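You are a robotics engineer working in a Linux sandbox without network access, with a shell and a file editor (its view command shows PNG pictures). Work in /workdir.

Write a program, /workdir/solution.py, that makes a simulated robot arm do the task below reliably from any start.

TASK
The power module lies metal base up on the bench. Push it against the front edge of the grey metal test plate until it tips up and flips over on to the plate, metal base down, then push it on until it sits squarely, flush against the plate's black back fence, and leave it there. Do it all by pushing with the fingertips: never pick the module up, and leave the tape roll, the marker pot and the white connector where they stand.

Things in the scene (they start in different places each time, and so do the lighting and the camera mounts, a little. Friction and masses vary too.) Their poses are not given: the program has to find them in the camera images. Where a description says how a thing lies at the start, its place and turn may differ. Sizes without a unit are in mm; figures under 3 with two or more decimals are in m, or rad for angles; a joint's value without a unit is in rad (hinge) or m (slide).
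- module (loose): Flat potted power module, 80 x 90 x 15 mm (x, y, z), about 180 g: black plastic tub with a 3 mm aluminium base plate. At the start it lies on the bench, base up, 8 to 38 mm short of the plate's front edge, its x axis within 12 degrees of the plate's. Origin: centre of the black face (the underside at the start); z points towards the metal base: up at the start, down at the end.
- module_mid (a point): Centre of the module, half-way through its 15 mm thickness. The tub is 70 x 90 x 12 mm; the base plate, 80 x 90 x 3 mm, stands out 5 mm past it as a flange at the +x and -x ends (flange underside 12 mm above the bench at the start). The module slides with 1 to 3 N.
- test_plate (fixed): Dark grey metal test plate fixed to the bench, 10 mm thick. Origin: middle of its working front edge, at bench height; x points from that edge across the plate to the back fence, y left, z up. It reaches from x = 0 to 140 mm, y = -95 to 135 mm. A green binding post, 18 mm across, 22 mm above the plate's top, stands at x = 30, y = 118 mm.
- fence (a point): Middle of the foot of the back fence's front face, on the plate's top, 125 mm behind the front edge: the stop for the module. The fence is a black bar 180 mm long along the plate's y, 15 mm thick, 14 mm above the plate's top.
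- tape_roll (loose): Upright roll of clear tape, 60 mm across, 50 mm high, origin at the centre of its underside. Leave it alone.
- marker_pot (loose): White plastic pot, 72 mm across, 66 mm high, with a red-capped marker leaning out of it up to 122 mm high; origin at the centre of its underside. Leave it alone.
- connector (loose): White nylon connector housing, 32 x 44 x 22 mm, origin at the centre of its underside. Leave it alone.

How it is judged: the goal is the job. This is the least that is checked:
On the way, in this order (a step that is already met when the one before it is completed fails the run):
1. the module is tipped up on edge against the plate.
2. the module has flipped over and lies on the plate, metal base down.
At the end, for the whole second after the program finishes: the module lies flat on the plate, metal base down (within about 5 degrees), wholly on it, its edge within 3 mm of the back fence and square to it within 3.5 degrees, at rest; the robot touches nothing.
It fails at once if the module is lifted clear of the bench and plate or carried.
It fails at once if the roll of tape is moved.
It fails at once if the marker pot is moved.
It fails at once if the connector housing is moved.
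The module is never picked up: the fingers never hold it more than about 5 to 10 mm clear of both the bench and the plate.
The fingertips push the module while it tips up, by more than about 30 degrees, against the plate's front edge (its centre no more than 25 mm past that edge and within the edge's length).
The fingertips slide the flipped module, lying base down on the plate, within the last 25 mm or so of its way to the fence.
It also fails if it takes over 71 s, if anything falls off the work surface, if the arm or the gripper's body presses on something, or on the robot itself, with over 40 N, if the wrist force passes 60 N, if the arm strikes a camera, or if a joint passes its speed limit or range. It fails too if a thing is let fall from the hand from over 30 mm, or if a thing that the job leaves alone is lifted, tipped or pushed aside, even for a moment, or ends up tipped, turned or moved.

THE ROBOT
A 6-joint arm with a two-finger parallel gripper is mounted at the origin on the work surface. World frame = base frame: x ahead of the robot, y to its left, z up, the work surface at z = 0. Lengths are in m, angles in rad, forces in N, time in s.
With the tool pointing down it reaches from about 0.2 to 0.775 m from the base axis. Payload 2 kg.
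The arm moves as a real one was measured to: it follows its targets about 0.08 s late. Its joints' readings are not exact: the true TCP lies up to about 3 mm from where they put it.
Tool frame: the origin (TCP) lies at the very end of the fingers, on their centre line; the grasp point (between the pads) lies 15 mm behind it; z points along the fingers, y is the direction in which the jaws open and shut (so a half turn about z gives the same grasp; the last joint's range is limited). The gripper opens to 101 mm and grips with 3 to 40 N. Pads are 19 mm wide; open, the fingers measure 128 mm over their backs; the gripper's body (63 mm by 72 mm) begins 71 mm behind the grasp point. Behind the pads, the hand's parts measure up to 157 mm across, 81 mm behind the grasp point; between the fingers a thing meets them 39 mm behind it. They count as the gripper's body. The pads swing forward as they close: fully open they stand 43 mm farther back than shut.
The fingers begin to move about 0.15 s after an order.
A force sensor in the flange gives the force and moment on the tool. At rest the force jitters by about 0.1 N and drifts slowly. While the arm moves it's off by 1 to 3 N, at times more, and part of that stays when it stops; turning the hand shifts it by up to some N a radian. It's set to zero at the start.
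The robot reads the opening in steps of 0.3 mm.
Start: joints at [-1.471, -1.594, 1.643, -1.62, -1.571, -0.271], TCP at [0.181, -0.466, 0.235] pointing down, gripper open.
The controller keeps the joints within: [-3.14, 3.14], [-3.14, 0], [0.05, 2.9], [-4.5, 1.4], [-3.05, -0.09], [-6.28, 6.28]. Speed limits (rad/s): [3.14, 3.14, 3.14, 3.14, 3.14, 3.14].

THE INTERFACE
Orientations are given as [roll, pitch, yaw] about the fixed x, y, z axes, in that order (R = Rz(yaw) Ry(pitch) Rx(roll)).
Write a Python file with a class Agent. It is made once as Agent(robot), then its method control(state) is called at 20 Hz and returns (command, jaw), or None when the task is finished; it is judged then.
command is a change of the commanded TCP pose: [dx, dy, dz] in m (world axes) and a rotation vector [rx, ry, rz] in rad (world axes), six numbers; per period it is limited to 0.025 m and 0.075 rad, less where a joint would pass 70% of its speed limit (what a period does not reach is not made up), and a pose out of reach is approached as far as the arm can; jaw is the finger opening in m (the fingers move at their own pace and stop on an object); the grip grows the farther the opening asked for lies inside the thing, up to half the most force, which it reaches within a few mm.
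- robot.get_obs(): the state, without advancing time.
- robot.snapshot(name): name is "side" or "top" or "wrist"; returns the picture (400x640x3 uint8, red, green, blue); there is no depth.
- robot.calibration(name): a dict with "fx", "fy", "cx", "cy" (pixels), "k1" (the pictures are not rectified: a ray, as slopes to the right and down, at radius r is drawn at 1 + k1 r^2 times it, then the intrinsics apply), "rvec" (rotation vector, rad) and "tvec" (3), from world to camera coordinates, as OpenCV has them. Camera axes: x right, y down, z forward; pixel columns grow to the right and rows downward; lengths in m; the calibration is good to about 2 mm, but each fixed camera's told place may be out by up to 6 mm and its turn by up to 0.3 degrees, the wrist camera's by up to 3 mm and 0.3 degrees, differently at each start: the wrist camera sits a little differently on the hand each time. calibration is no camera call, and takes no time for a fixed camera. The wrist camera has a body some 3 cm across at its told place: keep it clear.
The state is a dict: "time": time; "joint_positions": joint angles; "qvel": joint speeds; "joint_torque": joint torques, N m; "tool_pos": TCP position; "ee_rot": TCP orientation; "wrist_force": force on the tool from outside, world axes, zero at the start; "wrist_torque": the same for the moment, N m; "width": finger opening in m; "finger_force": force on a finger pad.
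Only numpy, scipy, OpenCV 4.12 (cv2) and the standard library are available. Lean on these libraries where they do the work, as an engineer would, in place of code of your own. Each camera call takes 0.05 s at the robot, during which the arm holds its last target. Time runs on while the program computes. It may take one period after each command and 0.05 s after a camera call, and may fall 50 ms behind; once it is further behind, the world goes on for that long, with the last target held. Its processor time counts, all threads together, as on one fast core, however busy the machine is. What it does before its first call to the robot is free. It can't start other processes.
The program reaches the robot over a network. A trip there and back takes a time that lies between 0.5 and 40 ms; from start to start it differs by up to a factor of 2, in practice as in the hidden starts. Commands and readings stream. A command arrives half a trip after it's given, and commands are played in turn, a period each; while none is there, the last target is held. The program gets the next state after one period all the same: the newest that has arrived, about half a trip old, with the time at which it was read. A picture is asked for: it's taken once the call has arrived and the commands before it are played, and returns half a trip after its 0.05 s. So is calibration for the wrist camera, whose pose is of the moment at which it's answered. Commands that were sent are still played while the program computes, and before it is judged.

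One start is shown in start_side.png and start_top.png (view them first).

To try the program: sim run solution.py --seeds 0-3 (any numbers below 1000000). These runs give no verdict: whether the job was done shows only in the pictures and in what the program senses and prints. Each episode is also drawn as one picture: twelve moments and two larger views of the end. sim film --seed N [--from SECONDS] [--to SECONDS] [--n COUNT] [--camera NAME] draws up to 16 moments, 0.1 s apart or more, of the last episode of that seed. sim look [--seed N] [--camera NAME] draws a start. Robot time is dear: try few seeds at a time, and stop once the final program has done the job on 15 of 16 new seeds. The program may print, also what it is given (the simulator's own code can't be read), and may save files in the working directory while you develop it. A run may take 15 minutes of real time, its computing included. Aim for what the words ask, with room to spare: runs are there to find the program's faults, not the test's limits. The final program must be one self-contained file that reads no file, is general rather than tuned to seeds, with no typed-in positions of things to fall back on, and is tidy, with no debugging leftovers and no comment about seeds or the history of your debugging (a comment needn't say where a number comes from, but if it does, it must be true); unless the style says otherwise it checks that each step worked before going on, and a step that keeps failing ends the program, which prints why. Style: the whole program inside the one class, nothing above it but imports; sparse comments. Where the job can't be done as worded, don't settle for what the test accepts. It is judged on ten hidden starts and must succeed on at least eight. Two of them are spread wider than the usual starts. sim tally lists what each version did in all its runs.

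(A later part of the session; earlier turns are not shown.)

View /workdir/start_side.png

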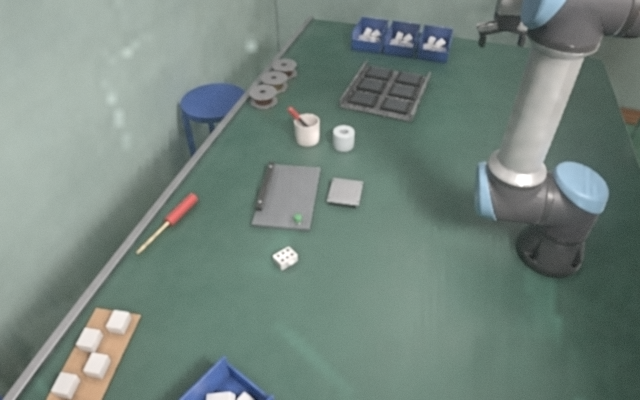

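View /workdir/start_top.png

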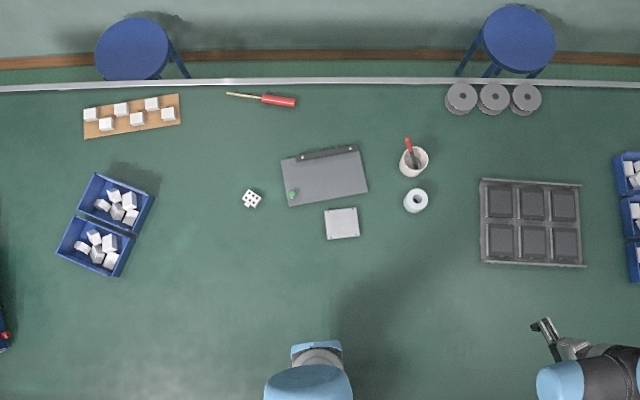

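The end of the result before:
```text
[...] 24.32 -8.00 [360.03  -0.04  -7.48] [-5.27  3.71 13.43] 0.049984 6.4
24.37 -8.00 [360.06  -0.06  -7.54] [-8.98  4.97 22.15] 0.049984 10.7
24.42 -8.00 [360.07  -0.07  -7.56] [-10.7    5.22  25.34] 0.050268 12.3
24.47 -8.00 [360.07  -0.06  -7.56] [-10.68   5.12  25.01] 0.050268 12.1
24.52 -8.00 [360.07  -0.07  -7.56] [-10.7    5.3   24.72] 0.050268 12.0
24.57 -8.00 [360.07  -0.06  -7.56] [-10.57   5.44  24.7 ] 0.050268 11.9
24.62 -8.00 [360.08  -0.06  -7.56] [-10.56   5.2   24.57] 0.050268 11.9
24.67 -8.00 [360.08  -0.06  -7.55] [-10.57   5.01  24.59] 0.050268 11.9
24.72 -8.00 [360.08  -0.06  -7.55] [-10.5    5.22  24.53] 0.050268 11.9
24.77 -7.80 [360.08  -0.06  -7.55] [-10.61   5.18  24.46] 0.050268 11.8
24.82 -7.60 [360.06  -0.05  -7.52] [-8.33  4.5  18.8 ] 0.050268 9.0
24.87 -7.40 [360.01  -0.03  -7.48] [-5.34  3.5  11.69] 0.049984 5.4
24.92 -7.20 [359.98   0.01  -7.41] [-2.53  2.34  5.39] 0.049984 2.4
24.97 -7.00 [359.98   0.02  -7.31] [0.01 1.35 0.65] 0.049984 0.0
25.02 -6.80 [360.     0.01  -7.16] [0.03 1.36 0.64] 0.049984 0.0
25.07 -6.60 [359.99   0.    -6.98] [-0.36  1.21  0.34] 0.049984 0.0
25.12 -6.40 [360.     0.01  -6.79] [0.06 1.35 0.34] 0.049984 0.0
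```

```bash
cd /workdir; cat > model.py <<'E'
import mujoco,numpy as np,itertools
from multiprocessing import Pool
def xml(mf,mb,mp): return f'''<mujoco><option timestep="0.001" cone="elliptic" impratio="10" integrator="implicitfast"/>
<default><geom solref="0.004 1" solimp="0.95 0.99 0.001"/></default><worldbody>
<geom type="plane" size="1 1 1" friction="{mb}" priority="1"/>
<geom type="box" size=".07 .115 .005" pos=".07 .02 .005" friction="{mp}" priority="1"/>
<body pos="-.035 0.002 0"><freejoint/><geom type="box" size=".035 .045 .006" pos="0 0 .006" mass=".122"/><geom type="box" size=".04 .045 .0015" pos="0 0 .0135" mass=".058"/></body>
<body gravcomp="1"><joint name="x" type="slide" axis="1 0 0" armature="3"/><joint name="z" type="slide" axis="0 0 1" armature="3"/><joint name="a" axis="0 -1 0" armature=".1"/>
<geom type="box" size=".0093 .012 .015" pos="-.0093 0 .015" friction="{mf}" priority="2"/></body></worldbody>
<actuator><position joint="x" kp="30000" kv="600"/><position joint="z" kp="45000" kv="700"/><position joint="a" kp="3000" kv="30"/></actuator></mujoco>'''
def rot(t): return np.array([[np.cos(t),np.sin(t)],[-np.sin(t),np.cos(t)]])
def path(deg,out):
    t=np.radians(deg); a=np.radians(min(25,85-deg)); land=np.arctan2(2,5)
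    toe=np.array([0,.01])+rot(min(t,land))@[.005,.002]+[np.interp(deg,[30,90],[0,.002]),0]
    s=np.interp(deg,[30,85,108],[.0034,.003,.002])
    return toe+rot(t)@[-.08-out,0]+s*np.array([np.sin(a),-np.cos(a)]),a
def run(k):
    mf,mb,mp,ex,ez=k
    m=mujoco.MjModel.from_xml_string(xml(mf,mb,mp));d=mujoco.MjData(m)
    p,a=path(0,0); d.qpos[7:]=d.ctrl[:]=[*p,a]; deg=0;out=0;F=0;pk=0;tg=d.ctrl.copy();flt=tg.copy();Fq=[0,0];foot=[]
    while deg<110:
        deg+=np.interp(deg,[0,20,40],[.3,.6,1.2])
        F=Fq[-2]
        out+=np.clip((F-4)*1e-5,-.00003 if deg<15 else 0,.0003)
        p,a=path(deg,out); p=p+np.array([ex,ez])*1e-3*min(1,deg/60); new=np.r_[p,a]
        for i in range(50):
            flt+=(tg+(new-tg)*i/50-flt)/40; d.ctrl[:]=flt; mujoco.mj_step(m,d)
        tg=new; Fq.append(np.hypot(d.actuator_force[0],d.actuator_force[1])); pk=max(pk,Fq[-1])
    for i in range(1500): d.ctrl[1]+=2e-5; mujoco.mj_step(m,d)
    return k,round(d.xmat[1][8],2),round(d.qpos[0]*1e3),round(pk,1),round(out*1e3,1)
if __name__=='__main__':
    K=[(mf,mb,mp,*e) for mf in(.4,.8,1.4) for mb,mp in((.4,.2),(.6,.35),(1,.7)) for e in((0,0),(1.5,0),(-1.5,0),(0,1.5),(0,-1.5))]
    for r in Pool(4).map(run,K): print(r[0],*r[1:],'' if r[1]<-.99 else 'FAIL')
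E
python3 model.py
```

```text
(0.4, 0.4, 0.2, 0, 0) 0.99 -25 4.2 -0.3 FAIL
(0.4, 0.4, 0.2, 1.5, 0) 0.99 -24 5.1 -0.1 FAIL
(0.4, 0.4, 0.2, -1.5, 0) 0.99 -25 3.2 -0.5 FAIL
(0.4, 0.4, 0.2, 0, 1.5) 0.99 -31 4.1 -0.3 FAIL
(0.4, 0.4, 0.2, 0, -1.5) 0.98 -15 4.3 -0.2 FAIL
(0.4, 0.6, 0.35, 0, 0) -1.0 54 13.8 -0.2 
(0.4, 0.6, 0.35, 1.5, 0) -1.0 55 5.1 -0.1 
(0.4, 0.6, 0.35, -1.5, 0) -1.0 54 14.4 -0.5 
(0.4, 0.6, 0.35, 0, 1.5) -1.0 54 4.1 -0.3 
(0.4, 0.6, 0.35, 0, -1.5) -1.0 55 14.3 -0.1 
(0.4, 1, 0.7, 0, 0) -1.0 51 4.2 -0.2 
(0.4, 1, 0.7, 1.5, 0) -1.0 52 5.1 -0.1 
(0.4, 1, 0.7, -1.5, 0) -1.0 51 3.3 -0.5 
(0.4, 1, 0.7, 0, 1.5) -1.0 51 4.1 -0.3 
(0.4, 1, 0.7, 0, -1.5) -1.0 51 4.3 -0.2 
(0.8, 0.4, 0.2, 0, 0) 0.99 -25 4.2 -0.2 FAIL
(0.8, 0.4, 0.2, 1.5, 0) 0.99 -25 5.1 0.2 FAIL
(0.8, 0.4, 0.2, -1.5, 0) 0.99 -25 3.3 -0.5 FAIL
(0.8, 0.4, 0.2, 0, 1.5) 1.0 -41 4.1 -0.3 FAIL
(0.8, 0.4, 0.2, 0, -1.5) 0.98 -17 4.8 -0.0 FAIL
(0.8, 0.6, 0.35, 0, 0) -1.0 52 4.2 -0.2 
(0.8, 0.6, 0.35, 1.5, 0) -1.0 56 5.1 0.2 
(0.8, 0.6, 0.35, -1.5, 0) -1.0 52 3.3 -0.5 
(0.8, 0.6, 0.35, 0, 1.5) -1.0 52 4.1 -0.3 
(0.8, 0.6, 0.35, 0, -1.5) -1.0 56 15.1 0.1 
(0.8, 1, 0.7, 0, 0) -1.0 51 4.2 -0.2 
(0.8, 1, 0.7, 1.5, 0) -1.0 52 5.0 0.2 
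(0.8, 1, 0.7, -1.5, 0) -1.0 51 3.3 -0.5 
(0.8, 1, 0.7, 0, 1.5) -1.0 51 4.1 -0.3 
(0.8, 1, 0.7, 0, -1.5) -1.0 52 4.6 -0.0 
(1.4, 0.4, 0.2, 0, 0) -1.0 46 4.2 -0.2 
(1.4, 0.4, 0.2, 1.5, 0) -1.0 46 5.1 0.2 
(1.4, 0.4, 0.2, -1.5, 0) 0.97 -5 3.3 -0.5 FAIL
(1.4, 0.4, 0.2, 0, 1.5) -1.0 46 4.1 -0.3 
(1.4, 0.4, 0.2, 0, -1.5) 0.97 -9 4.8 -0.0 FAIL
(1.4, 0.6, 0.35, 0, 0) -1.0 52 4.2 -0.2 
(1.4, 0.6, 0.35, 1.5, 0) -1.0 52 5.1 0.2 
(1.4, 0.6, 0.35, -1.5, 0) -1.0 52 3.3 -0.5 
(1.4, 0.6, 0.35, 0, 1.5) -1.0 51 4.1 -0.3 
(1.4, 0.6, 0.35, 0, -1.5) -1.0 56 17.5 0.2 
(1.4, 1, 0.7, 0, 0) -1.0 51 4.2 -0.2 
(1.4, 1, 0.7, 1.5, 0) -1.0 52 5.1 0.2 
(1.4, 1, 0.7, -1.5, 0) -1.0 51 3.3 -0.5 
(1.4, 1, 0.7, 0, 1.5) -1.0 51 4.1 -0.3 
(1.4, 1, 0.7, 0, -1.5) -1.0 52 4.6 -0.0
```

```bash
cd /workdir; cat > solution.py <<'E'
import cv2
import numpy as np
from scipy.spatial.transform import Rotation


class Agent:
    """Flips the module over the plate's edge, then slides it to the fence.

    Motions are generators that yield one command per period. They place the front
    edge of the fingertips (the "tip") in the plate's frame, which the cameras find
    and touch refines. "Lean" tilts the fingers from the vertical towards the fence.
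    """

    PERIOD = 0.05
    PLATE_SIZE, PLATE_MID, PLATE_TOP = (0.140, 0.230), (0.070, 0.020), 0.010
    FENCE_X = 0.125
    BASE_SIZE, TUB_SIZE = (0.080, 0.090), (0.070, 0.090)
    THICKNESS, TUB_HEIGHT, FLANGE = 0.015, 0.012, 0.005
    OPEN, SPREAD, SHUT = 0.101, 0.050, 0.0
    SPREAD_SETBACK = 0.0077
    HALF_PAD = 0.0093
    HOOK_LEAN, HOOK_DEPTH = 25.0, 0.0034
    HOVER = 0.045

    class Failure(Exception):
        pass

    def __init__(self, robot):
        self.robot = robot
        self.state = None
        self.jaw = self.OPEN
        self.origin, self.yaw = np.zeros(3), 0.0
        self.steps = self.job()

    def control(self, state):
        if self.state is None:
            self.pos = np.array(state["tool_pos"])
            self.rot = Rotation.from_euler("xyz", state["ee_rot"])
        self.state = state
        return next(self.steps, None)

    # The job

    def job(self):
        try:
            self.find_plate()
            yield from self.look()
            self.refine_plate()
            module = self.find_module()
            print(module, self.origin, self.yaw)
            yield from self.push_to_edge(module)
            yield from self.flip(module[1])
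            yield from self.look()
            module = self.find_flipped()
            print(module)
            yield from self.push_to_fence(module)
            yield from self.look()
            print(self.find_flipped())
        except self.Failure as failure:
            print("Giving up:", failure)

    def look(self):
        yield from self.move([-0.060, 0.0, 0.160], lean=20)
        self.jaw = self.OPEN
        yield from self.wait(1.0)
        self.view = self.capture("wrist")

    def push_to_edge(self, module):
        x, y, turn = module
        length, width = self.BASE_SIZE
        start = x - length / 2 - width / 2 * abs(np.sin(turn)) - 0.010
        stop = self.FLANGE - length
        self.jaw = self.SPREAD
        yield from self.move([start, y, self.HOVER], lean=0)
        yield from self.move([start, y, 0.007], speed=0.08)
        touch = yield from self.feel([stop + 0.010, y, 0.007], slow_within=0.018, force=8)
        if touch is None:
            raise self.Failure("the plate's edge was not felt through the module")
        print('edge', touch[0] - stop)
        self.origin = self.to_world([touch[0] - stop, 0, 0])
        yield from self.move([stop - 0.008, y, 0.025], speed=0.08)

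    def flip(self, y):
        hook, lean = self.arc(0, y)
        heel = 2 * self.HALF_PAD * np.sin(np.radians(lean))
        behind = hook[0] - 0.006
        self.jaw = self.SHUT
        yield from self.move([behind, y, 0.025], lean)
        yield from self.wait(0.4)
        yield from self.move([behind, y, heel + 0.005], speed=0.05)
        touch = yield from self.feel([behind, y, heel - 0.006], slow_within=1, force=3)
        if touch is None:
            raise self.Failure("the bench was not felt")
        print('bench', touch[2] - heel)
        self.origin = self.to_world([0, 0, touch[2] - heel])
        yield from self.move([behind, y, hook[2]], speed=0.02)
        yield from self.move(hook - [0.003, 0, 0], speed=0.02)
        touch = yield from self.feel(hook + [0.002, 0, 0], slow_within=1, force=4)
        print('hook', None if touch is None else touch[0] - hook[0])
        shift = np.array([self.tip()[0] - hook[0], 0, 0])
        angle = relief = 0.0
        while angle < 110:
            angle += np.interp(angle, [0, 20, 40], [0.3, 0.6, 1.2])
            load = np.linalg.norm(self.load())
            relief += np.clip((load - 4) * 1e-5, -3e-5 if angle < 15 else 0, 3e-4)
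            tip, lean = self.arc(angle, y, relief)
            self.note = (angle, relief)
            yield self.command(*self.pose(tip + shift, lean))
        yield from self.move(self.tip() + [0, 0, 0.02], speed=0.05)

    def arc(self, angle, y, relief=0.0):
        """Tip and lean that hold the rear flange when the module is tipped by angle."""
        def tipped(vector, by):
            return Rotation.from_euler("y", by).apply(vector)

        # The module turns on the plate's corner until its front flange lands.
        gap = self.TUB_HEIGHT - self.PLATE_TOP
        tilt = np.radians(angle)
        toe = tipped([self.FLANGE, 0, gap], min(tilt, np.arctan2(gap, self.FLANGE)))
        toe += [np.interp(angle, [30, 90], [0, 0.002]), y, self.PLATE_TOP]
        flange = toe + tipped([-self.BASE_SIZE[0] - relief, 0, 0], tilt)
        lean = min(self.HOOK_LEAN, 85 - angle)
        depth = np.interp(angle, [30, 85, 108], [self.HOOK_DEPTH, 0.003, 0.002])
        return flange + tipped([0, 0, -depth], -np.radians(lean)), lean

    def push_to_fence(self, module):
        x, y, turn = module
        length, width = self.TUB_SIZE
        start = x - length / 2 - width / 2 * abs(np.sin(turn)) - 0.014
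        stop = self.FENCE_X - self.FLANGE - length
        height = self.PLATE_TOP + 0.007
        self.jaw = self.SPREAD
        yield from self.move([start, y, self.HOVER], lean=0)
        yield from self.move([start, y, height], speed=0.08)
        touch = yield from self.feel([stop + 0.004, y, height], slow_within=0.009, force=8)
        if touch is None:
            raise self.Failure("the fence was not felt through the module")
        print('fence', touch[0] - stop)
        yield from self.move([stop - 0.010, y, height], speed=0.04)
        yield from self.move([stop - 0.012, y, self.HOVER], speed=0.1)

    # Motion

    def to_world(self, point):
        return self.origin + Rotation.from_euler("z", self.yaw).apply(point)

    def to_plate(self, point):
        return Rotation.from_euler("z", -self.yaw).apply(point - self.origin)

    def tip_offset(self):
        setback = self.SPREAD_SETBACK if self.jaw == self.SPREAD else 0.0
        return np.array([self.HALF_PAD, 0, -setback])

    def pose(self, tip, lean):
        rot = Rotation.from_euler("xyz", [np.pi, -np.radians(lean), self.yaw])
        self.lean = lean
        return self.to_world(tip) - rot.apply(self.tip_offset()), rot

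    def tip(self, measured=False):
        pos = self.state["tool_pos"] if measured else self.pos
        return self.to_plate(pos + self.rot.apply(self.tip_offset()))

    def command(self, pos, rot):
        change = np.r_[pos - self.pos, (rot * self.rot.inv()).as_rotvec()]
        self.pos, self.rot = pos, rot
        return change, self.jaw

    def wait(self, seconds):
        for _ in range(round(seconds / self.PERIOD)):
            yield self.command(self.pos, self.rot)

    def move(self, tip, lean=None, speed=0.25):
        pos, rot = self.pose(tip, self.lean if lean is None else lean)
        pos0, rot0 = self.pos, self.rot
        turn = (rot * rot0.inv()).as_rotvec()
        seconds = max(np.linalg.norm(pos - pos0) / speed, np.linalg.norm(turn) / 0.8, 0.2)
        count = int(np.pi / 2 * seconds / self.PERIOD) + 1
        for share in (1 - np.cos(np.linspace(0, np.pi, count + 1)[1:])) / 2:
            yield self.command(pos0 + share * (pos - pos0), Rotation.from_rotvec(share * turn) * rot0)

    def load(self):
        return self.state["wrist_force"] - self.tare

    def feel(self, end, slow_within, force):
        """Advances until resisted by force; returns the tip's place then, or None at end."""
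        yield from self.wait(0.3)
        self.tare = np.array(self.state["wrist_force"])
        left = np.linalg.norm(end - self.tip())
        way = (end - self.tip()) / left
        world_way = self.to_world(way) - self.origin
        while left > 0:
            if -self.load() @ world_way > force:
                touch = self.tip(measured=True)
                yield self.command(*self.pose(touch, self.lean))
                return touch
            left -= (0.003 if left < slow_within else 0.012) * self.PERIOD
            yield self.command(*self.pose(end - left * way, self.lean))
        return None

    # Vision

    def capture(self, name):
        return self.robot.snapshot(name).astype(np.float32), self.robot.calibration(name)

    @staticmethod
    def greyness(image):
        red, green, blue = cv2.split(image)
        return (red + blue - 2 * green) / (red + green + blue + 30)

    @staticmethod
    def darkness(image):
        return -np.log(image.mean(axis=2) + 30)

    def match(self, view, feature, size, centre, reach, turns, pixel):
        """Finds a level rectangle near centre; returns its score and (x, y, turn)."""
        image, cal = view
        rim = 0.008
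        half = int((reach + np.hypot(*size) / 2 + rim) / pixel)
        axis = np.arange(-half, half + 1) * pixel
        x, y = np.meshgrid(axis, axis)
        points = self.to_world(np.c_[x.ravel(), y.ravel(), np.zeros(x.size)] + centre)
        rays = Rotation.from_rotvec(cal["rvec"]).apply(points) + cal["tvec"]
        slopes = rays[:, :2] / rays[:, 2:]
        slopes *= 1 + cal["k1"] * np.sum(slopes**2, axis=1, keepdims=True)
        pixels = slopes * [cal["fx"], cal["fy"]] + [cal["cx"], cal["cy"]]
        plan = cv2.remap(feature(image), pixels.reshape(*x.shape, 2).astype(np.float32), None,
                         cv2.INTER_LINEAR, borderMode=cv2.BORDER_REPLICATE)

        margins = [int((side / 2 + rim) / pixel) for side in size]
        across, down = (np.clip(side / 2 / pixel + 0.5 - abs(np.arange(-m, m + 1)), 0, 1)
                        for side, m in zip(size, margins))
        template = np.outer(down, across).astype(np.float32)
        span = int(reach / pixel)
        window = np.add(margins, span)
        found = []
        for turn in np.radians(turns):
            spin = Rotation.from_euler("z", turn).as_matrix()[:2, :2]
            patch = cv2.warpAffine(plan, np.c_[spin, half - spin @ window], tuple(2 * window + 1),
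                                   flags=cv2.INTER_LINEAR | cv2.WARP_INVERSE_MAP,
                                   borderMode=cv2.BORDER_REPLICATE)
            _, score, _, cell = cv2.minMaxLoc(cv2.matchTemplate(patch, template, cv2.TM_CCOEFF_NORMED))
            found.append((score, (*(centre[:2] + spin @ np.subtract(cell, span) * pixel), turn)))
        return max(found)

    def set_plate(self, score, found):
        print('plate', score)
        if score < 0.5:
            raise self.Failure("the test plate was not found")
        middle = self.to_world([*found[:2], 0])
        self.yaw += found[2]
        self.origin = middle - Rotation.from_euler("z", self.yaw).apply([*self.PLATE_MID, 0])

    def find_plate(self):
        self.set_plate(*self.match(self.capture("top"), self.greyness, self.PLATE_SIZE,
                                   [0.55, 0, self.PLATE_TOP], 0.35, np.arange(-60, 61, 2), 0.004))

    def refine_plate(self):
        self.set_plate(*self.match(self.view, self.greyness, self.PLATE_SIZE,
                                   [*self.PLATE_MID, self.PLATE_TOP], 0.025, np.arange(-4, 4.1, 0.25), 0.001))

    def find_module(self):
        score, found = self.match(self.view, self.greyness, self.BASE_SIZE,
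                                  [-0.06, 0, self.THICKNESS], 0.07, np.arange(-30, 31), 0.001)
        print('module', score)
        return found

    def find_flipped(self):
        score, found = self.match(self.view, self.darkness, self.TUB_SIZE,
                                  [0.06, 0, self.PLATE_TOP + self.THICKNESS], 0.07, np.arange(-30, 31), 0.001)
        print('flipped', score)
        return found
E
cat > wrap.txt <<'E'

import pickle, os, time as _t
_A = Agent
class Agent(_A):
    def __init__(s, r):
        super().__init__(r); s.L=[]; s.V=[]; s.note=None; s.id=None
    def capture(s, n):
        v=super().capture(n); s.V.append((n,v[0].astype('u1'),v[1],s.origin.copy(),s.yaw,s.state['time']))
        if s.id is None: s.id='%d'%(abs(v[1]['tvec'][0])*1e8%1e6); print('ID',s.id)
        return v
    def dump(s): pickle.dump((s.L,s.V),open(f'd/r_{s.id}.pk','wb'))
    def control(s, st):
        s.note=None
        c=super().control(st)
        g=s.steps; names=[]
        while g is not None and hasattr(g,'gi_code'): names.append(g.gi_code.co_name); g=g.gi_yieldfrom
        s.L.append(dict(t=st['time'],ph='/'.join(names[1:]),f=st['wrist_force'],ff=st['finger_force'],tip=s.tip(True),cmd=s.tip(),note=s.note,w=st['width'],q=st['joint_positions'],tare=getattr(s,'tare',0),yaw=s.yaw))
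        if c is None or (np.linalg.norm(st['wrist_force'])>35): s.dump()
        return c
E
cat > show.py <<'E'
import pickle,sys,numpy as np,cv2
np.set_printoptions(precision=1,suppress=True,linewidth=170)
L,V=pickle.load(open(f'd/r_{sys.argv[1]}.pk','rb'))
a,b,k=map(float,sys.argv[2:5])
for l in [l for l in L if a<=l['t']<=b][::int(k)]: print('%.2f'%l['t'],l['ph'],l['tip']*1e3,l['f']-l['tare'],'%.1f'%l['ff'],'%.0f'%(l['w']*1e3),'' if not l['note'] else '%.1f %.2f'%(l['note'][0],l['note'][1]*1e3))
I=[v[1][...,::-1] for v in V]; I+=[I[0]*0]*(len(I)%2)
cv2.imwrite('m.png',np.vstack([np.hstack(I[i:i+2]) for i in range(0,len(I),2)]))
E
cat > t1.py <<'E'
import pickle,numpy as np,time
from solution import Agent
for p in('p1','p1b'):
    class Rb:
        def snapshot(s,n): return pickle.load(open(f'd/{p}_{"top" if n=="top" else "w"}.pk','rb'))[0]
        def calibration(s,n): return pickle.load(open(f'd/{p}_{"top" if n=="top" else "w"}.pk','rb'))[1]
    a=Agent(Rb());t=time.process_time();a.find_plate();print(a.origin,a.yaw);a.view=a.capture('wrist');a.refine_plate();print(a.origin,a.yaw,a.find_module(),a.find_flipped(),time.process_time()-t)
E
python3 t1.py
```

```text
plate 0.7995712757110596
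[0.49859258 0.01603987 0.        ] 0.24434609527920614
plate 0.6794555187225342
module 0.9596260786056519
flipped 0.3790656328201294
[0.50227879 0.0090201  0.        ] 0.2399827721492203 (np.float64(-0.07503177897756155), np.float64(-0.00021359019111041633), np.float64(-0.05235987755982989)) (np.float64(0.1414780167412545), np.float64(0.04174126001825833), np.float64(-0.22689280275926285)) 0.825759484
plate 0.811069130897522
[0.54579441 0.00907265 0.        ] -0.20943951023931956
plate 0.6179838180541992
module 0.9588484168052673
flipped 0.3752552270889282
[0.53460101 0.0039389  0.        ] -0.20507618710933373 (np.float64(-0.06533082067208308), np.float64(0.010078807020778386), np.float64(-0.17453292519943295)) (np.float64(0.1526217782649107), np.float64(0.02042562584220408), np.float64(-0.5235987755982988)) 0.8667551390000001
```

```bash
cd /workdir; python3 - <<'E'
s=open('solution.py').read()
s=s.replace("centre, reach, turns, pixel):","centre, reach, turns, pixel, open_back=False):")
s=s.replace("""        span = int(reach""","""        if open_back:
            template = template[:, :template.shape[1] * 3 // 4]
        span = int(reach""")
s=s.replace("0.025, np.arange(-4, 4.1, 0.25), 0.001))","0.025, np.arange(-4, 4.1, 0.25), 0.001, True))")
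s=s.replace("return (red + blue - 2 * green) / (red + green + blue + 30)","return np.clip((red + blue - 2 * green) / (red + green + blue + 30), -0.15, 0.03)")
s=s.replace("[-0.060, 0.0, 0.160]","[-0.030, 0.0, 0.150]")
open('solution.py','w').write(s)
E
python3 t1.py; cat solution.py wrap.txt > dev.py; sim run dev.py --seeds 1
```

```text
plate 0.815038800239563
[0.49859258 0.01603987 0.        ] 0.24434609527920614
plate 0.7886325120925903
module 0.9624233245849609
flipped 0.375248521566391
[0.49762973 0.00918052 0.        ] 0.22252947962927702 (np.float64(-0.07009860676029846), np.float64(-0.0026491775140322776), np.float64(-0.03490658503988659)) (np.float64(0.0037816477875574003), np.float64(-0.01202068527654521), np.float64(-0.017453292519943295)) 0.866722914
plate 0.8192781805992126
[0.54579441 0.00907265 0.        ] -0.20943951023931956
plate 0.8554688692092896
module 0.9596186280250549
flipped 0.37843307852745056
[0.53430351 0.00369353 0.        ] -0.2138028333693054 (np.float64(-0.06533082067208308), np.float64(0.010078807020778386), np.float64(-0.17453292519943295)) (np.float64(0.1536217782649107), np.float64(0.022157676649772955), np.float64(-0.5235987755982988)) 0.8419583449999999
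seed 1: ran (40.83 s, 0.36 s of it while the program computed)
  peaks (forces smoothed over 0.04 s; joint_speed as a share of its limit): {'wrist_N': 12.04, 'joint_speed': 0.32}
  printed:
    ID 76960
    plate 0.815038800239563
    plate 0.7808253169059753
    module 0.95479816198349
    (np.float64(-0.07106309809061505), np.float64(-0.001614887190310681), np.float64(-0.03490658503988659)) [0.49781883 0.00890148 0.        ] 0.22689280275926285
    edge 0.0017490557764204967
    bench -0.00016790175739486018
    hook 0.0003788673082534555
    flipped 0.4568881690502167
    (np.float64(0.06126589222328567), np.float64(-0.021057006360806013), np.float64(-0.03490658503988659))
    fence 0.00042114374051977627
    flipped 0.3709445297718048
    (np.float64(0.13664633102119028), np.float64(0.040216165170116905), np.float64(-0.3839724354387525))
seed 1 drawn, picture: /workdir/pics/film_4_1.png
1 run
```

View /workdir/pics/film_4_1.png

```bash
cd /workdir; python3 show.py 76960 7 41 3
```

View /workdir/m.png

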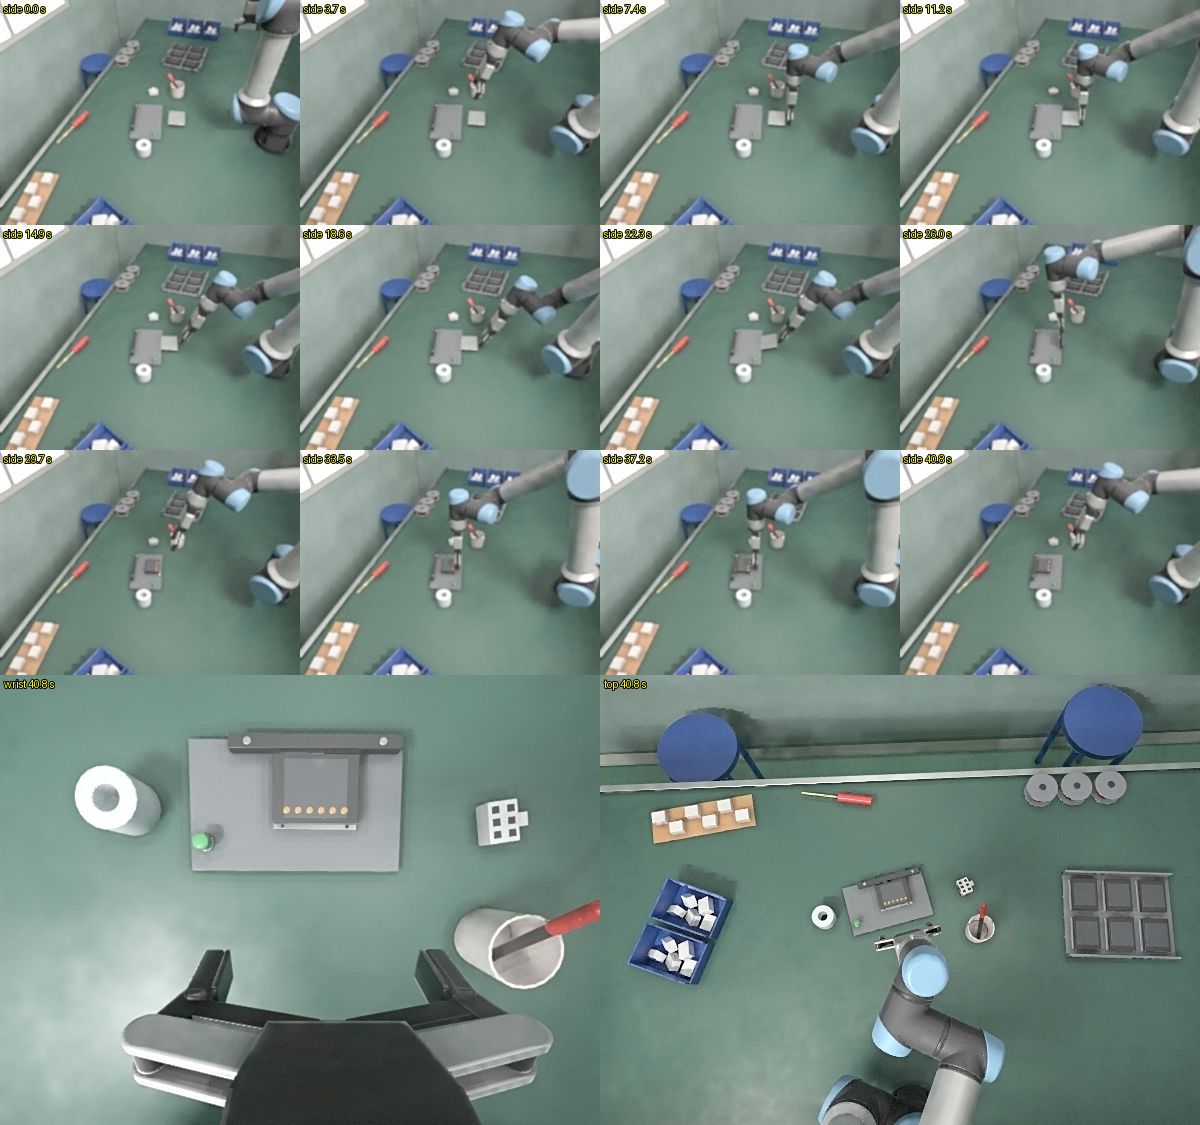

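```text
7.04 push_to_edge/feel [-122.    -1.6    7. ] [ 0.3  0.1 -0.4] 0.0 50 
7.19 push_to_edge/feel [-120.2   -1.6    7. ] [-0.7 -0.1 -0.5] 0.0 50 
7.34 push_to_edge/feel [-118.4   -1.6    7. ] [-0.6  0.  -0.3] 0.0 50 
7.49 push_to_edge/feel [-116.6   -1.6    7. ] [-0.6 -0.1 -0.4] 0.0 50 
7.64 push_to_edge/feel [-114.8   -1.6    7. ] [-0.3 -0.4 -0.5] 0.0 50 
7.79 push_to_edge/feel [-113.    -1.6    7. ] [-0.3 -0.4 -0.1] 0.0 50 
7.94 push_to_edge/feel [-111.3   -1.6    7. ] [-1.2 -1.  -0.1] 0.6 50 
8.09 push_to_edge/feel [-109.6   -1.7    7. ] [-1.6 -1.1  0.4] 0.7 50 
8.24 push_to_edge/feel [-107.8   -1.7    7. ] [-1.9 -0.9  0. ] 0.8 50 
8.39 push_to_edge/feel [-106.    -1.7    7. ] [-2.6 -1.1  1. ] 1.1 50 
8.54 push_to_edge/feel [-104.3   -1.7    7. ] [-3.3 -0.6  1.3] 1.4 50 
8.69 push_to_edge/feel [-102.5   -1.7    7. ] [-3.5 -0.9  1.6] 1.5 50 
8.84 push_to_edge/feel [-100.7   -1.7    7. ] [-3.2 -1.   2. ] 1.5 50 
8.99 push_to_edge/feel [-98.9  -1.7   7. ] [-3.5 -0.6  1.7] 1.6 50 
9.14 push_to_edge/feel [-97.1  -1.7   7. ] [-3.5 -1.   2.5] 1.7 50 
9.29 push_to_edge/feel [-95.3  -1.7   7. ] [-3.9 -0.   2.4] 1.7 50 
9.44 push_to_edge/feel [-93.5  -1.7   7. ] [-4.1 -1.   2.7] 1.8 50 
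9.59 push_to_edge/feel [-91.7  -1.7   7. ] [-3.7 -0.6  2.7] 1.7 50 
9.74 push_to_edge/feel [-89.9  -1.7   7. ] [-3.7 -0.9  3.6] 1.9 50 
9.89 push_to_edge/feel [-88.1  -1.7   7. ] [-3.8 -1.1  2.3] 1.7 50 
10.04 push_to_edge/feel [-86.3  -1.7   7. ] [-3.7 -1.4  2.9] 1.9 50 
10.19 push_to_edge/feel [-84.5  -1.7   7. ] [-3.3 -0.6  2.9] 1.8 50 
10.34 push_to_edge/feel [-82.8  -1.7   7. ] [-3.4 -1.   2.7] 1.8 50 
10.49 push_to_edge/feel [-82.2  -1.7   7. ] [-3.6 -0.9  2.7] 1.8 50 
10.64 push_to_edge/feel [-81.8  -1.7   7. ] [-3.4 -1.1  2.5] 1.8 50 
10.79 push_to_edge/feel [-81.3  -1.7   7. ] [-3.4 -1.   2.8] 1.8 50 
10.94 push_to_edge/feel [-80.9  -1.7   7. ] [-3.3 -0.8  2.6] 1.7 50 
11.09 push_to_edge/feel [-80.4  -1.7   7. ] [-3.4 -1.   2.4] 1.8 50 
11.24 push_to_edge/feel [-80.   -1.7   7. ] [-3.6 -0.8  2.2] 1.8 50 
11.39 push_to_edge/feel [-79.5  -1.7   7. ] [-3.2 -1.1  2.4] 1.8 50 
11.54 push_to_edge/feel [-79.1  -1.7   7. ] [-3.7 -1.1  2.7] 1.8 50 
11.69 push_to_edge/feel [-78.6  -1.7   7. ] [-3.8 -1.2  2.4] 1.9 50 
11.84 push_to_edge/feel [-78.2  -1.7   7. ] [-4.  -1.7  2.8] 1.9 50 
11.99 push_to_edge/feel [-77.7  -1.7   7. ] [-3.2 -1.7  2.5] 1.8 50 
12.14 push_to_edge/feel [-77.3  -1.7   7. ] [-3.8 -1.3  2.4] 1.8 50 
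12.29 push_to_edge/feel [-76.8  -1.7   7. ] [-3.6 -1.1  2.9] 1.8 50 
12.44 push_to_edge/feel [-76.4  -1.7   7. ] [-3.8 -1.4  3.1] 1.8 50 
12.59 push_to_edge/feel [-75.9  -1.7   7. ] [-3.8 -0.5  3.2] 1.9 50 
12.74 push_to_edge/feel [-75.5  -1.7   7. ] [-3.9 -1.1  3.1] 1.7 50 
12.89 push_to_edge/feel [-75.   -1.7   7. ] [-3.7 -0.9  2.7] 1.8 50 
13.04 push_to_edge/feel [-74.6  -1.7   7. ] [-3.9 -1.   3. ] 1.8 50 
13.19 push_to_edge/feel [-74.1  -1.7   7. ] [-4.1 -1.1  2.7] 1.8 50 
13.34 push_to_edge/feel [-73.7  -1.7   7. ] [-3.7 -0.7  3.1] 1.8 50 
13.49 push_to_edge/feel [-73.3  -1.7   6.9] [-5.8 -1.1  4.6] 2.9 50 
13.64 push_to_edge/move [-75.   -1.7   6.9] [-9.6 -1.6  7.8] 4.9 50 
13.79 push_to_edge/move [-75.6  -1.6   8. ] [ 0.7  0.1 -1.6] 0.0 50 
13.94 push_to_edge/move [-79.1  -1.6  15.9] [ 0.2  0.1 -1.2] 0.0 50 
14.09 flip/move [-82.4  -1.7  16.4] [ 0.1  0.3 -0.3] 0.0 50 
14.24 flip/move [-82.6  -1.7  18.2] [ 0.8  0.3 -0.6] 0.0 48 
14.39 flip/move [-82.2  -1.6  19.6] [ 0.1 -0.3 -0.5] 0.0 29 
14.54 flip/move [-81.5  -1.6  21.5] [-0.   0.5 -0.2] 0.0 10 
14.69 flip/move [-80.8  -1.6  23.2] [-0.6 -0.6  0. ] 0.0 0 
14.84 flip/move [-80.2  -1.6  24.4] [-1.2  0.1  0.6] 0.0 -0 
14.99 flip/wait [-79.9  -1.6  24.8] [-1.5 -0.7  0.5] 0.0 -0 
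15.14 flip/wait [-79.6  -1.7  25. ] [-1.3 -0.9  0.6] 0.0 -0 
15.29 flip/wait [-79.6  -1.6  25. ] [-1.2 -0.9  0.4] 0.0 -0 
15.44 flip/move [-79.6  -1.6  24.8] [-1.1 -0.9  0.9] 0.0 -0 
15.59 flip/move [-79.5  -1.7  21.2] [-1.9 -0.6  0.7] 0.0 -0 
15.74 flip/feel/wait [-79.6  -1.6  14.8] [-1.8  0.3  0.5] 0.0 -0 
15.89 flip/feel/wait [-79.6  -1.6  12.8] [-1.9 -0.4  0.6] 0.0 -0 
16.04 flip/feel [-79.6  -1.6  12.8] [0. 0. 0.] 0.0 -0 
16.19 flip/feel [-79.6  -1.6  12.7] [ 0.2 -0.2  0.3] 0.0 -0 
16.34 flip/feel [-79.6  -1.6  12.3] [ 0.3 -0.1  0.3] 0.0 -0 
16.49 flip/feel [-79.6  -1.6  11.8] [ 0.  -0.   0.5] 0.0 -0 
16.64 flip/feel [-79.6  -1.6  11.4] [0.6 0.  0.5] 0.0 -0 
16.79 flip/feel [-79.6  -1.6  10.9] [ 0.1 -0.1  0.6] 0.0 -0 
16.94 flip/feel [-79.6  -1.6  10.5] [ 0.3 -0.1  0.7] 0.0 -0 
17.09 flip/feel [-79.6  -1.6  10. ] [ 0.2 -0.3  0.4] 0.0 -0 
17.24 flip/feel [-79.6  -1.6   9.6] [0.5 0.2 0.3] 0.0 -0 
17.39 flip/feel [-79.6  -1.6   9.1] [ 0.6 -0.2  0.3] 0.0 -0 
17.54 flip/feel [-79.6  -1.6   8.7] [0.4 0.1 0.5] 0.0 -0 
17.69 flip/feel [-79.6  -1.6   8.2] [0.6 0.3 0.1] 0.0 -0 
17.84 flip/feel [-79.5  -1.6   7.8] [0.1 0.7 1.8] 0.6 0 
17.99 flip/move [-79.4  -1.7   7.8] [-1.4  0.7  3.8] 1.8 0 
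18.14 flip/move [-79.5  -1.6   8.1] [0.4 0.  0.6] 0.2 0 
18.29 flip/move [-79.6  -1.6   8.7] [ 0.7 -0.3  0.3] 0.0 -0 
18.44 flip/move [-79.3  -1.6   8.9] [ 0.2 -0.1  0.7] 0.0 -0 
18.59 flip/move [-77.7  -1.6   8.9] [ 0.4  0.  -0.1] 0.0 -0 
18.74 flip/feel/wait [-76.6  -1.6   8.9] [ 0.6 -0.3  0.1] 0.0 -0 
18.89 flip/feel/wait [-76.6  -1.6   8.9] [ 0.6 -0.5 -0.1] 0.0 -0 
19.04 flip/feel [-76.5  -1.6   8.9] [-0.  -0.1 -0.2] 0.0 -0 
19.19 flip/feel [-76.1  -1.6   8.9] [-0.1  0.1  0. ] 0.0 -0 
19.34 flip/feel [-75.7  -1.6   8.9] [-0.   0.3 -0.2] 0.0 -0 
19.49 flip/feel [-75.2  -1.6   8.9] [ 0.2 -0.   0. ] 0.0 -0 
19.64 flip/feel [-74.8  -1.6   8.9] [-0.3 -0.2  0.1] 0.0 -0 
19.79 flip/feel [-74.3  -1.6   8.9] [-0.3 -0.1 -0.3] 0.0 -0 
19.94 flip/feel [-73.9  -1.6   8.9] [-0.4  0.  -0.2] 0.0 -0 
20.09 flip/feel [-73.5  -1.6   8.9] [-1.8 -0.1 -0. ] 0.6 0 
20.24 flip/feel [-73.2  -1.6   8.7] [-4.3 -0.5  0.6] 1.4 0 
20.39 flip [-73.3  -1.5   8.7] [-1.2  0.3 -1. ] 0.6 -0 0.9 -0.02
20.54 flip [-73.2  -1.5  10. ] [-0.5  0.6 -0.7] 0.4 -0 1.9 -0.10
20.69 flip [-73.1  -1.5  11.2] [-1.2  0.1 -0.7] 0.5 -0 2.9 -0.18
20.84 flip [-73.   -1.5  12.5] [-1.4  0.4 -0.9] 0.7 -0 3.9 -0.25
20.99 flip [-72.8  -1.5  13.8] [-1.4  0.9 -1.3] 0.8 -0 5.0 -0.31
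21.14 flip [-72.6  -1.5  15.2] [-1.9  0.5 -1.4] 0.9 -0 6.1 -0.36
21.29 flip [-72.4  -1.4  16.6] [-1.8  1.2 -1. ] 1.0 -0 7.3 -0.41
21.44 flip [-72.2  -1.4  18.2] [-2.6  0.7 -0.9] 1.1 -0 8.6 -0.45
21.59 flip [-71.9  -1.5  19.8] [-2.3  0.8 -0.6] 1.2 -0 9.9 -0.48
21.74 flip [-71.5  -1.5  21.4] [-3.4  0.6 -0.6] 1.3 -0 11.3 -0.51
21.89 flip [-71.1  -1.5  23.1] [-3.6  0.4 -0.5] 1.4 -0 12.7 -0.53
22.04 flip [-70.7  -1.5  24.9] [-3.2  0.5 -0.7] 1.4 -0 14.2 -0.54
22.19 flip [-70.2  -1.5  26.8] [-3.4  0.7 -0.4] 1.5 -0 15.7 -0.55
22.34 flip [-69.6  -1.5  28.8] [-3.5  0.6  0. ] 1.5 -0 17.4 -0.55
22.49 flip [-68.9  -1.5  30.8] [-3.6  0.4  0.5] 1.4 -0 19.1 -0.55
22.64 flip [-68.2  -1.5  32.9] [-3.9  0.4  0.5] 1.4 -0 20.9 -0.55
22.79 flip [-67.3  -1.5  35.1] [-3.2  0.6  0.3] 1.4 -0 22.8 -0.55
22.94 flip [-66.3  -1.5  37.5] [-3.   1.1  0.4] 1.3 -0 24.9 -0.55
23.09 flip [-65.1  -1.5  40.2] [-3.2  1.2 -0.2] 1.2 -0 27.2 -0.55
23.24 flip [-63.6  -1.6  43.1] [-2.   0.2 -0.2] 0.9 -0 29.8 -0.55
23.39 flip [-61.9  -1.6  46.2] [-1.8  0.2 -0.5] 0.7 -0 32.5 -0.55
23.54 flip [-59.8  -1.6  49.5] [-1.4  0.7 -0.6] 0.6 -0 35.5 -0.55
23.69 flip [-57.4  -1.6  53. ] [-1.   0.3 -0.8] 0.6 -0 38.8 -0.55
23.84 flip [-54.5  -1.6  56.7] [-1.4 -0.4  0. ] 0.6 -0 42.4 -0.55
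23.99 flip [-51.2  -1.6  60.4] [-1.5  1.2  0. ] 0.6 -0 46.0 -0.55
24.14 flip [-47.6  -1.6  64.1] [-2.1  0.7  0.3] 0.5 -0 49.6 -0.55
24.29 flip [-43.8  -1.6  67.5] [-1.1  0.2  0.3] 0.4 -0 53.2 -0.55
24.44 flip [-39.8  -1.6  70.6] [-1.3  0.2  0. ] 0.4 -0 56.8 -0.55
24.59 flip [-35.5  -1.6  73.5] [-1.1 -0.  -0.2] 0.3 -0 60.4 -0.55
24.74 flip [-31.3  -1.6  75.3] [-1.1  0.3 -1. ] 0.3 0 64.0 -0.55
24.89 flip [-26.7  -1.7  77.8] [-0.4  0.5 -0.5] 0.3 -0 67.6 -0.55
25.04 flip [-22.2  -1.6  79.9] [-0.3  0.2 -0.1] 0.2 0 71.2 -0.55
25.19 flip [-17.6  -1.6  81.6] [ 0.4  0.2 -0.3] 0.2 0 74.8 -0.55
25.34 flip [-13.   -1.6  83.1] [ 0.1  0.5 -0.8] 0.2 0 78.4 -0.55
25.49 flip [-8.2 -1.6 84.2] [ 0.8  0.2 -1.4] 0.1 0 82.0 -0.55
25.64 flip [-3.4 -1.6 85.1] [ 1.   0.4 -1.2] 0.1 0 85.6 -0.55
25.79 flip [ 1.5 -1.6 85.7] [ 0.7  0.6 -2. ] 0.1 0 89.2 -0.55
25.94 flip [ 6.4 -1.6 86. ] [ 1.8  0.5 -1.3] 0.1 0 92.8 -0.55
26.09 flip [11.2 -1.6 86.1] [ 2.5  0.7 -1.9] 0.0 0 96.4 -0.55
26.24 flip [16.  -1.6 85.9] [ 2.5  0.6 -2.4] 0.0 -0 100.0 -0.55
26.39 flip [20.8 -1.6 85.4] [ 1.4  0.6 -2.9] 0.0 -0 103.6 -0.55
26.54 flip [25.6 -1.6 84.7] [ 1.9  0.6 -2.5] 0.3 -0 107.2 -0.55
26.69 flip [30.3 -1.7 83.6] [ 1.8  0.9 -1.3] 0.6 0 110.8 -0.55
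26.84 flip/move [35.  -1.7 82.7] [4.2 1.8 0.7] 2.3 0 
26.99 flip/move [35.1 -1.6 84.9] [ 2.5  1.6 -3.7] 0.0 -0 
27.14 flip/move [35.1 -1.6 91.2] [ 2.4  0.7 -3.8] 0.0 -0 
27.29 flip/move [35.1 -1.6 98. ] [ 2.3  1.3 -3.9] 0.0 -0 
27.44 look/move [ 35.2  -1.6 102.1] [ 2.2  1.5 -3.4] 0.0 -0 
27.59 look/move [ 34.6  -1.6 103.2] [ 3.   1.1 -3.7] 0.0 -0 
27.74 look/move [ 31.6  -1.5 105.7] [ 2.4  1.1 -3.1] 0.0 -0 
27.89 look/move [ 26.2  -1.4 110.1] [ 3.1  1.5 -3.6] 0.0 -0 
28.04 look/move [ 18.7  -1.2 116. ] [ 3.2  1.3 -2.7] 0.0 -0 
28.19 look/move [  9.7  -1.  122.7] [ 2.1  1.3 -1.9] 0.0 -0 
28.34 look/move [  0.1  -0.8 129.7] [ 2.9  0.7 -1.3] 0.0 -0 
28.49 look/move [ -9.4  -0.5 136.3] [ 2.6  0.6 -0.5] 0.0 -0 
28.64 look/move [-17.8  -0.3 142.1] [ 0.9 -0.6 -0.5] 0.0 -0 
28.79 look/move [-24.4  -0.1 146.4] [1.1 0.8 0.1] 0.0 -0 
28.94 look/move [-28.6  -0.  149.1] [ 0.4  0.7 -0.1] 0.0 -0 
29.09 look/wait [-30.   -0.1 150. ] [ 0.9  0.9 -0.4] 0.0 -0 
29.24 look/wait [-30.  -0. 150.] [ 1.1  1.4 -0.5] 0.0 8 
29.39 look/wait [-30.   0. 150.] [ 1.1  1.2 -0. ] 0.0 27 
29.54 look/wait [-30.   0. 150.] [ 1.   1.  -0.1] 0.0 46 
29.69 look/wait [-30.   0. 150.] [ 0.8  1.2 -0.2] 0.0 65 
29.84 look/wait [-30.   0. 150.] [ 0.9  0.9 -0.4] 0.0 84 
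29.99 push_to_fence/move [-32.6   0.  157.2] [ 0.9  1.1 -0.4] 0.0 98 
30.30 push_to_fence/move [-31.3  -0.4 155. ] [-0.2  1.   0.8] 0.0 101 
30.45 push_to_fence/move [-24.2  -3.8 137.8] [0.5 0.7 0.8] 0.0 93 
30.60 push_to_fence/move [-12.1  -9.6 106.6] [1.7 0.8 0.4] 0.0 75 
30.75 push_to_fence/move [  0.4 -15.7  73.1] [ 0.   0.6 -1.5] 0.0 52 
30.90 push_to_fence/move [  8.6 -19.9  50.3] [ 2.2  0.5 -1.3] 0.0 50 
31.05 push_to_fence/move [ 10.7 -21.   44. ] [ 1.3  1.  -1.1] 0.0 50 
31.20 push_to_fence/move [ 10.8 -21.1  36.6] [ 1.6  1.6 -0.4] 0.0 50 
31.35 push_to_fence/move [ 10.7 -21.   25.3] [ 1.7  0.9 -0.6] 0.0 50 
31.50 push_to_fence/feel/wait [ 10.6 -21.   17.9] [ 1.2  0.5 -1. ] 0.0 50 
31.65 push_to_fence/feel/wait [ 10.7 -21.   17. ] [ 1.   1.  -0.6] 0.0 50 
31.80 push_to_fence/feel [ 10.7 -21.1  17. ] [-0.2  0.2 -0.1] 0.0 50 
31.95 push_to_fence/feel [ 11.9 -21.   17. ] [-0.1  0.5 -0.2] 0.0 50 
32.10 push_to_fence/feel [ 13.5 -21.   17. ] [-2.7 -0.2  1.2] 1.3 50 
32.25 push_to_fence/feel [ 15.3 -21.1  17. ] [-2.6 -0.8  1.3] 1.1 50 
32.40 push_to_fence/feel [ 17.1 -21.1  17. ] [-2.4 -0.4  1.1] 1.2 50 
32.55 push_to_fence/feel [ 18.9 -21.1  17. ] [-2.9 -0.6  1.5] 1.2 50 
32.70 push_to_fence/feel [ 20.7 -21.1  17. ] [-2.7 -0.7  1.8] 1.2 50 
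32.85 push_to_fence/feel [ 22.5 -21.1  17. ] [-2.7 -0.7  1.7] 1.3 50 
33.00 push_to_fence/feel [ 24.3 -21.1  17. ] [-3.2 -0.7  2.2] 1.4 50 
33.15 push_to_fence/feel [ 26.1 -21.1  17. ] [-3.1 -0.6  1.9] 1.4 50 
33.30 push_to_fence/feel [ 27.9 -21.1  17. ] [-2.6 -0.7  2.3] 1.4 50 
33.45 push_to_fence/feel [ 29.7 -21.1  17. ] [-2.5 -0.6  1.7] 1.4 50 
33.60 push_to_fence/feel [ 31.5 -21.1  17. ] [-3.5 -0.6  1.7] 1.4 50 
33.75 push_to_fence/feel [ 33.3 -21.1  17. ] [-2.8 -0.5  1.5] 1.4 50 
33.90 push_to_fence/feel [ 35.1 -21.1  17. ] [-3.  -0.7  1.9] 1.5 50 
34.05 push_to_fence/feel [ 36.9 -21.1  17. ] [-2.8 -1.1  1.9] 1.5 50 
34.20 push_to_fence/feel [ 38.7 -21.1  17. ] [-3.2 -0.7  2. ] 1.5 50 
34.35 push_to_fence/feel [ 40.5 -21.1  17. ] [-2.7 -1.4  2. ] 1.4 50 
34.50 push_to_fence/feel [ 42.3 -21.1  17. ] [-2.8 -0.9  2.4] 1.6 50 
34.65 push_to_fence/feel [ 44.1 -21.1  17. ] [-3.1 -0.9  3. ] 1.6 50 
34.80 push_to_fence/feel [ 45.4 -21.1  17. ] [-2.9 -1.3  2.3] 1.6 50 
34.95 push_to_fence/feel [ 45.9 -21.1  17. ] [-2.9 -1.2  2.2] 1.6 50 
35.10 push_to_fence/feel [ 46.3 -21.1  17. ] [-3.1 -0.7  2.6] 1.6 50 
35.25 push_to_fence/feel [ 46.8 -21.1  17. ] [-3.3 -0.8  2.6] 1.6 50 
35.40 push_to_fence/feel [ 47.2 -21.1  17. ] [-3.4 -0.7  2.4] 1.6 50 
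35.55 push_to_fence/feel [ 47.7 -21.1  17. ] [-3.6 -0.9  2.5] 1.6 50 
35.70 push_to_fence/feel [ 48.1 -21.1  17. ] [-3.4 -0.8  2.7] 1.6 50 
35.85 push_to_fence/feel [ 48.6 -21.1  17. ] [-3.3 -0.4  2.4] 1.6 50 
36.00 push_to_fence/feel [ 49.  -21.1  17. ] [-3.5 -0.8  2.7] 1.6 50 
36.15 push_to_fence/feel [ 49.5 -21.1  17. ] [-3.6 -0.8  2.4] 1.6 50 
36.30 push_to_fence/feel [ 49.9 -21.1  17. ] [-3.9 -0.5  2.7] 1.7 50 
36.45 push_to_fence/feel [ 50.3 -21.1  17. ] [-5.4 -1.2  4.2] 2.5 50 
36.60 push_to_fence/feel [ 50.4 -21.1  17. ] [-8.8 -2.2  6.6] 4.4 50 
36.75 push_to_fence/move [ 50.2 -21.2  17. ] [-1.8 -0.9  1.5] 0.9 50 
36.90 push_to_fence/move [ 47.7 -21.1  16.9] [ 0.2 -0.4 -0.2] 0.0 50 
37.05 push_to_fence/move [ 42.7 -21.1  17. ] [ 0.3 -0.3  0. ] 0.0 50 
37.20 push_to_fence/move [ 40.  -21.   17.2] [ 1.   0.2 -1.1] 0.0 50 
37.35 push_to_fence/move [ 39.3 -21.   24.2] [ 0.6  0.7 -1.2] 0.0 50 
37.50 push_to_fence/move [ 38.6 -21.1  37.7] [ 0.9  0.9 -0.1] 0.0 50 
37.65 look/move [ 37.8 -21.1  45.3] [ 1.3  0.  -0.8] 0.0 50 
37.80 look/move [ 31.3 -19.1  55. ] [ 1.3  0.4 -0.6] 0.0 50 
37.95 look/move [ 16.  -14.5  78.6] [-0.7  0.4 -0. ] 0.0 50 
38.10 look/move [ -3.3  -8.6 108.6] [-1.2  0.1  0.1] 0.0 50 
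38.25 look/move [-20.2  -3.2 134.7] [ 0.4 -0.3  0.5] 0.0 50 
38.40 look/wait [-26.3  -0.5 141.3] [-1.7 -0.5  0.9] 0.0 50 
38.55 look/wait [-27.4  -0.1 142.9] [-0.8  0.1  0.6] 0.0 52 
38.70 look/wait [-27.4  -0.  142.8] [-0.9  0.   1.2] 0.0 71 
38.85 look/wait [-27.4   0.  142.8] [-0.3 -0.1  0.9] 0.0 89 
39.00 look/wait [-27.4   0.  142.8] [-0.6  0.2  1.3] 0.0 100 
39.15 look/wait [-27.4   0.  142.8] [-0.6  0.1  1. ] 0.0 101 
39.30 look/wait [-27.4   0.  142.8] [-0.7  0.1  1.2] 0.0 101
```

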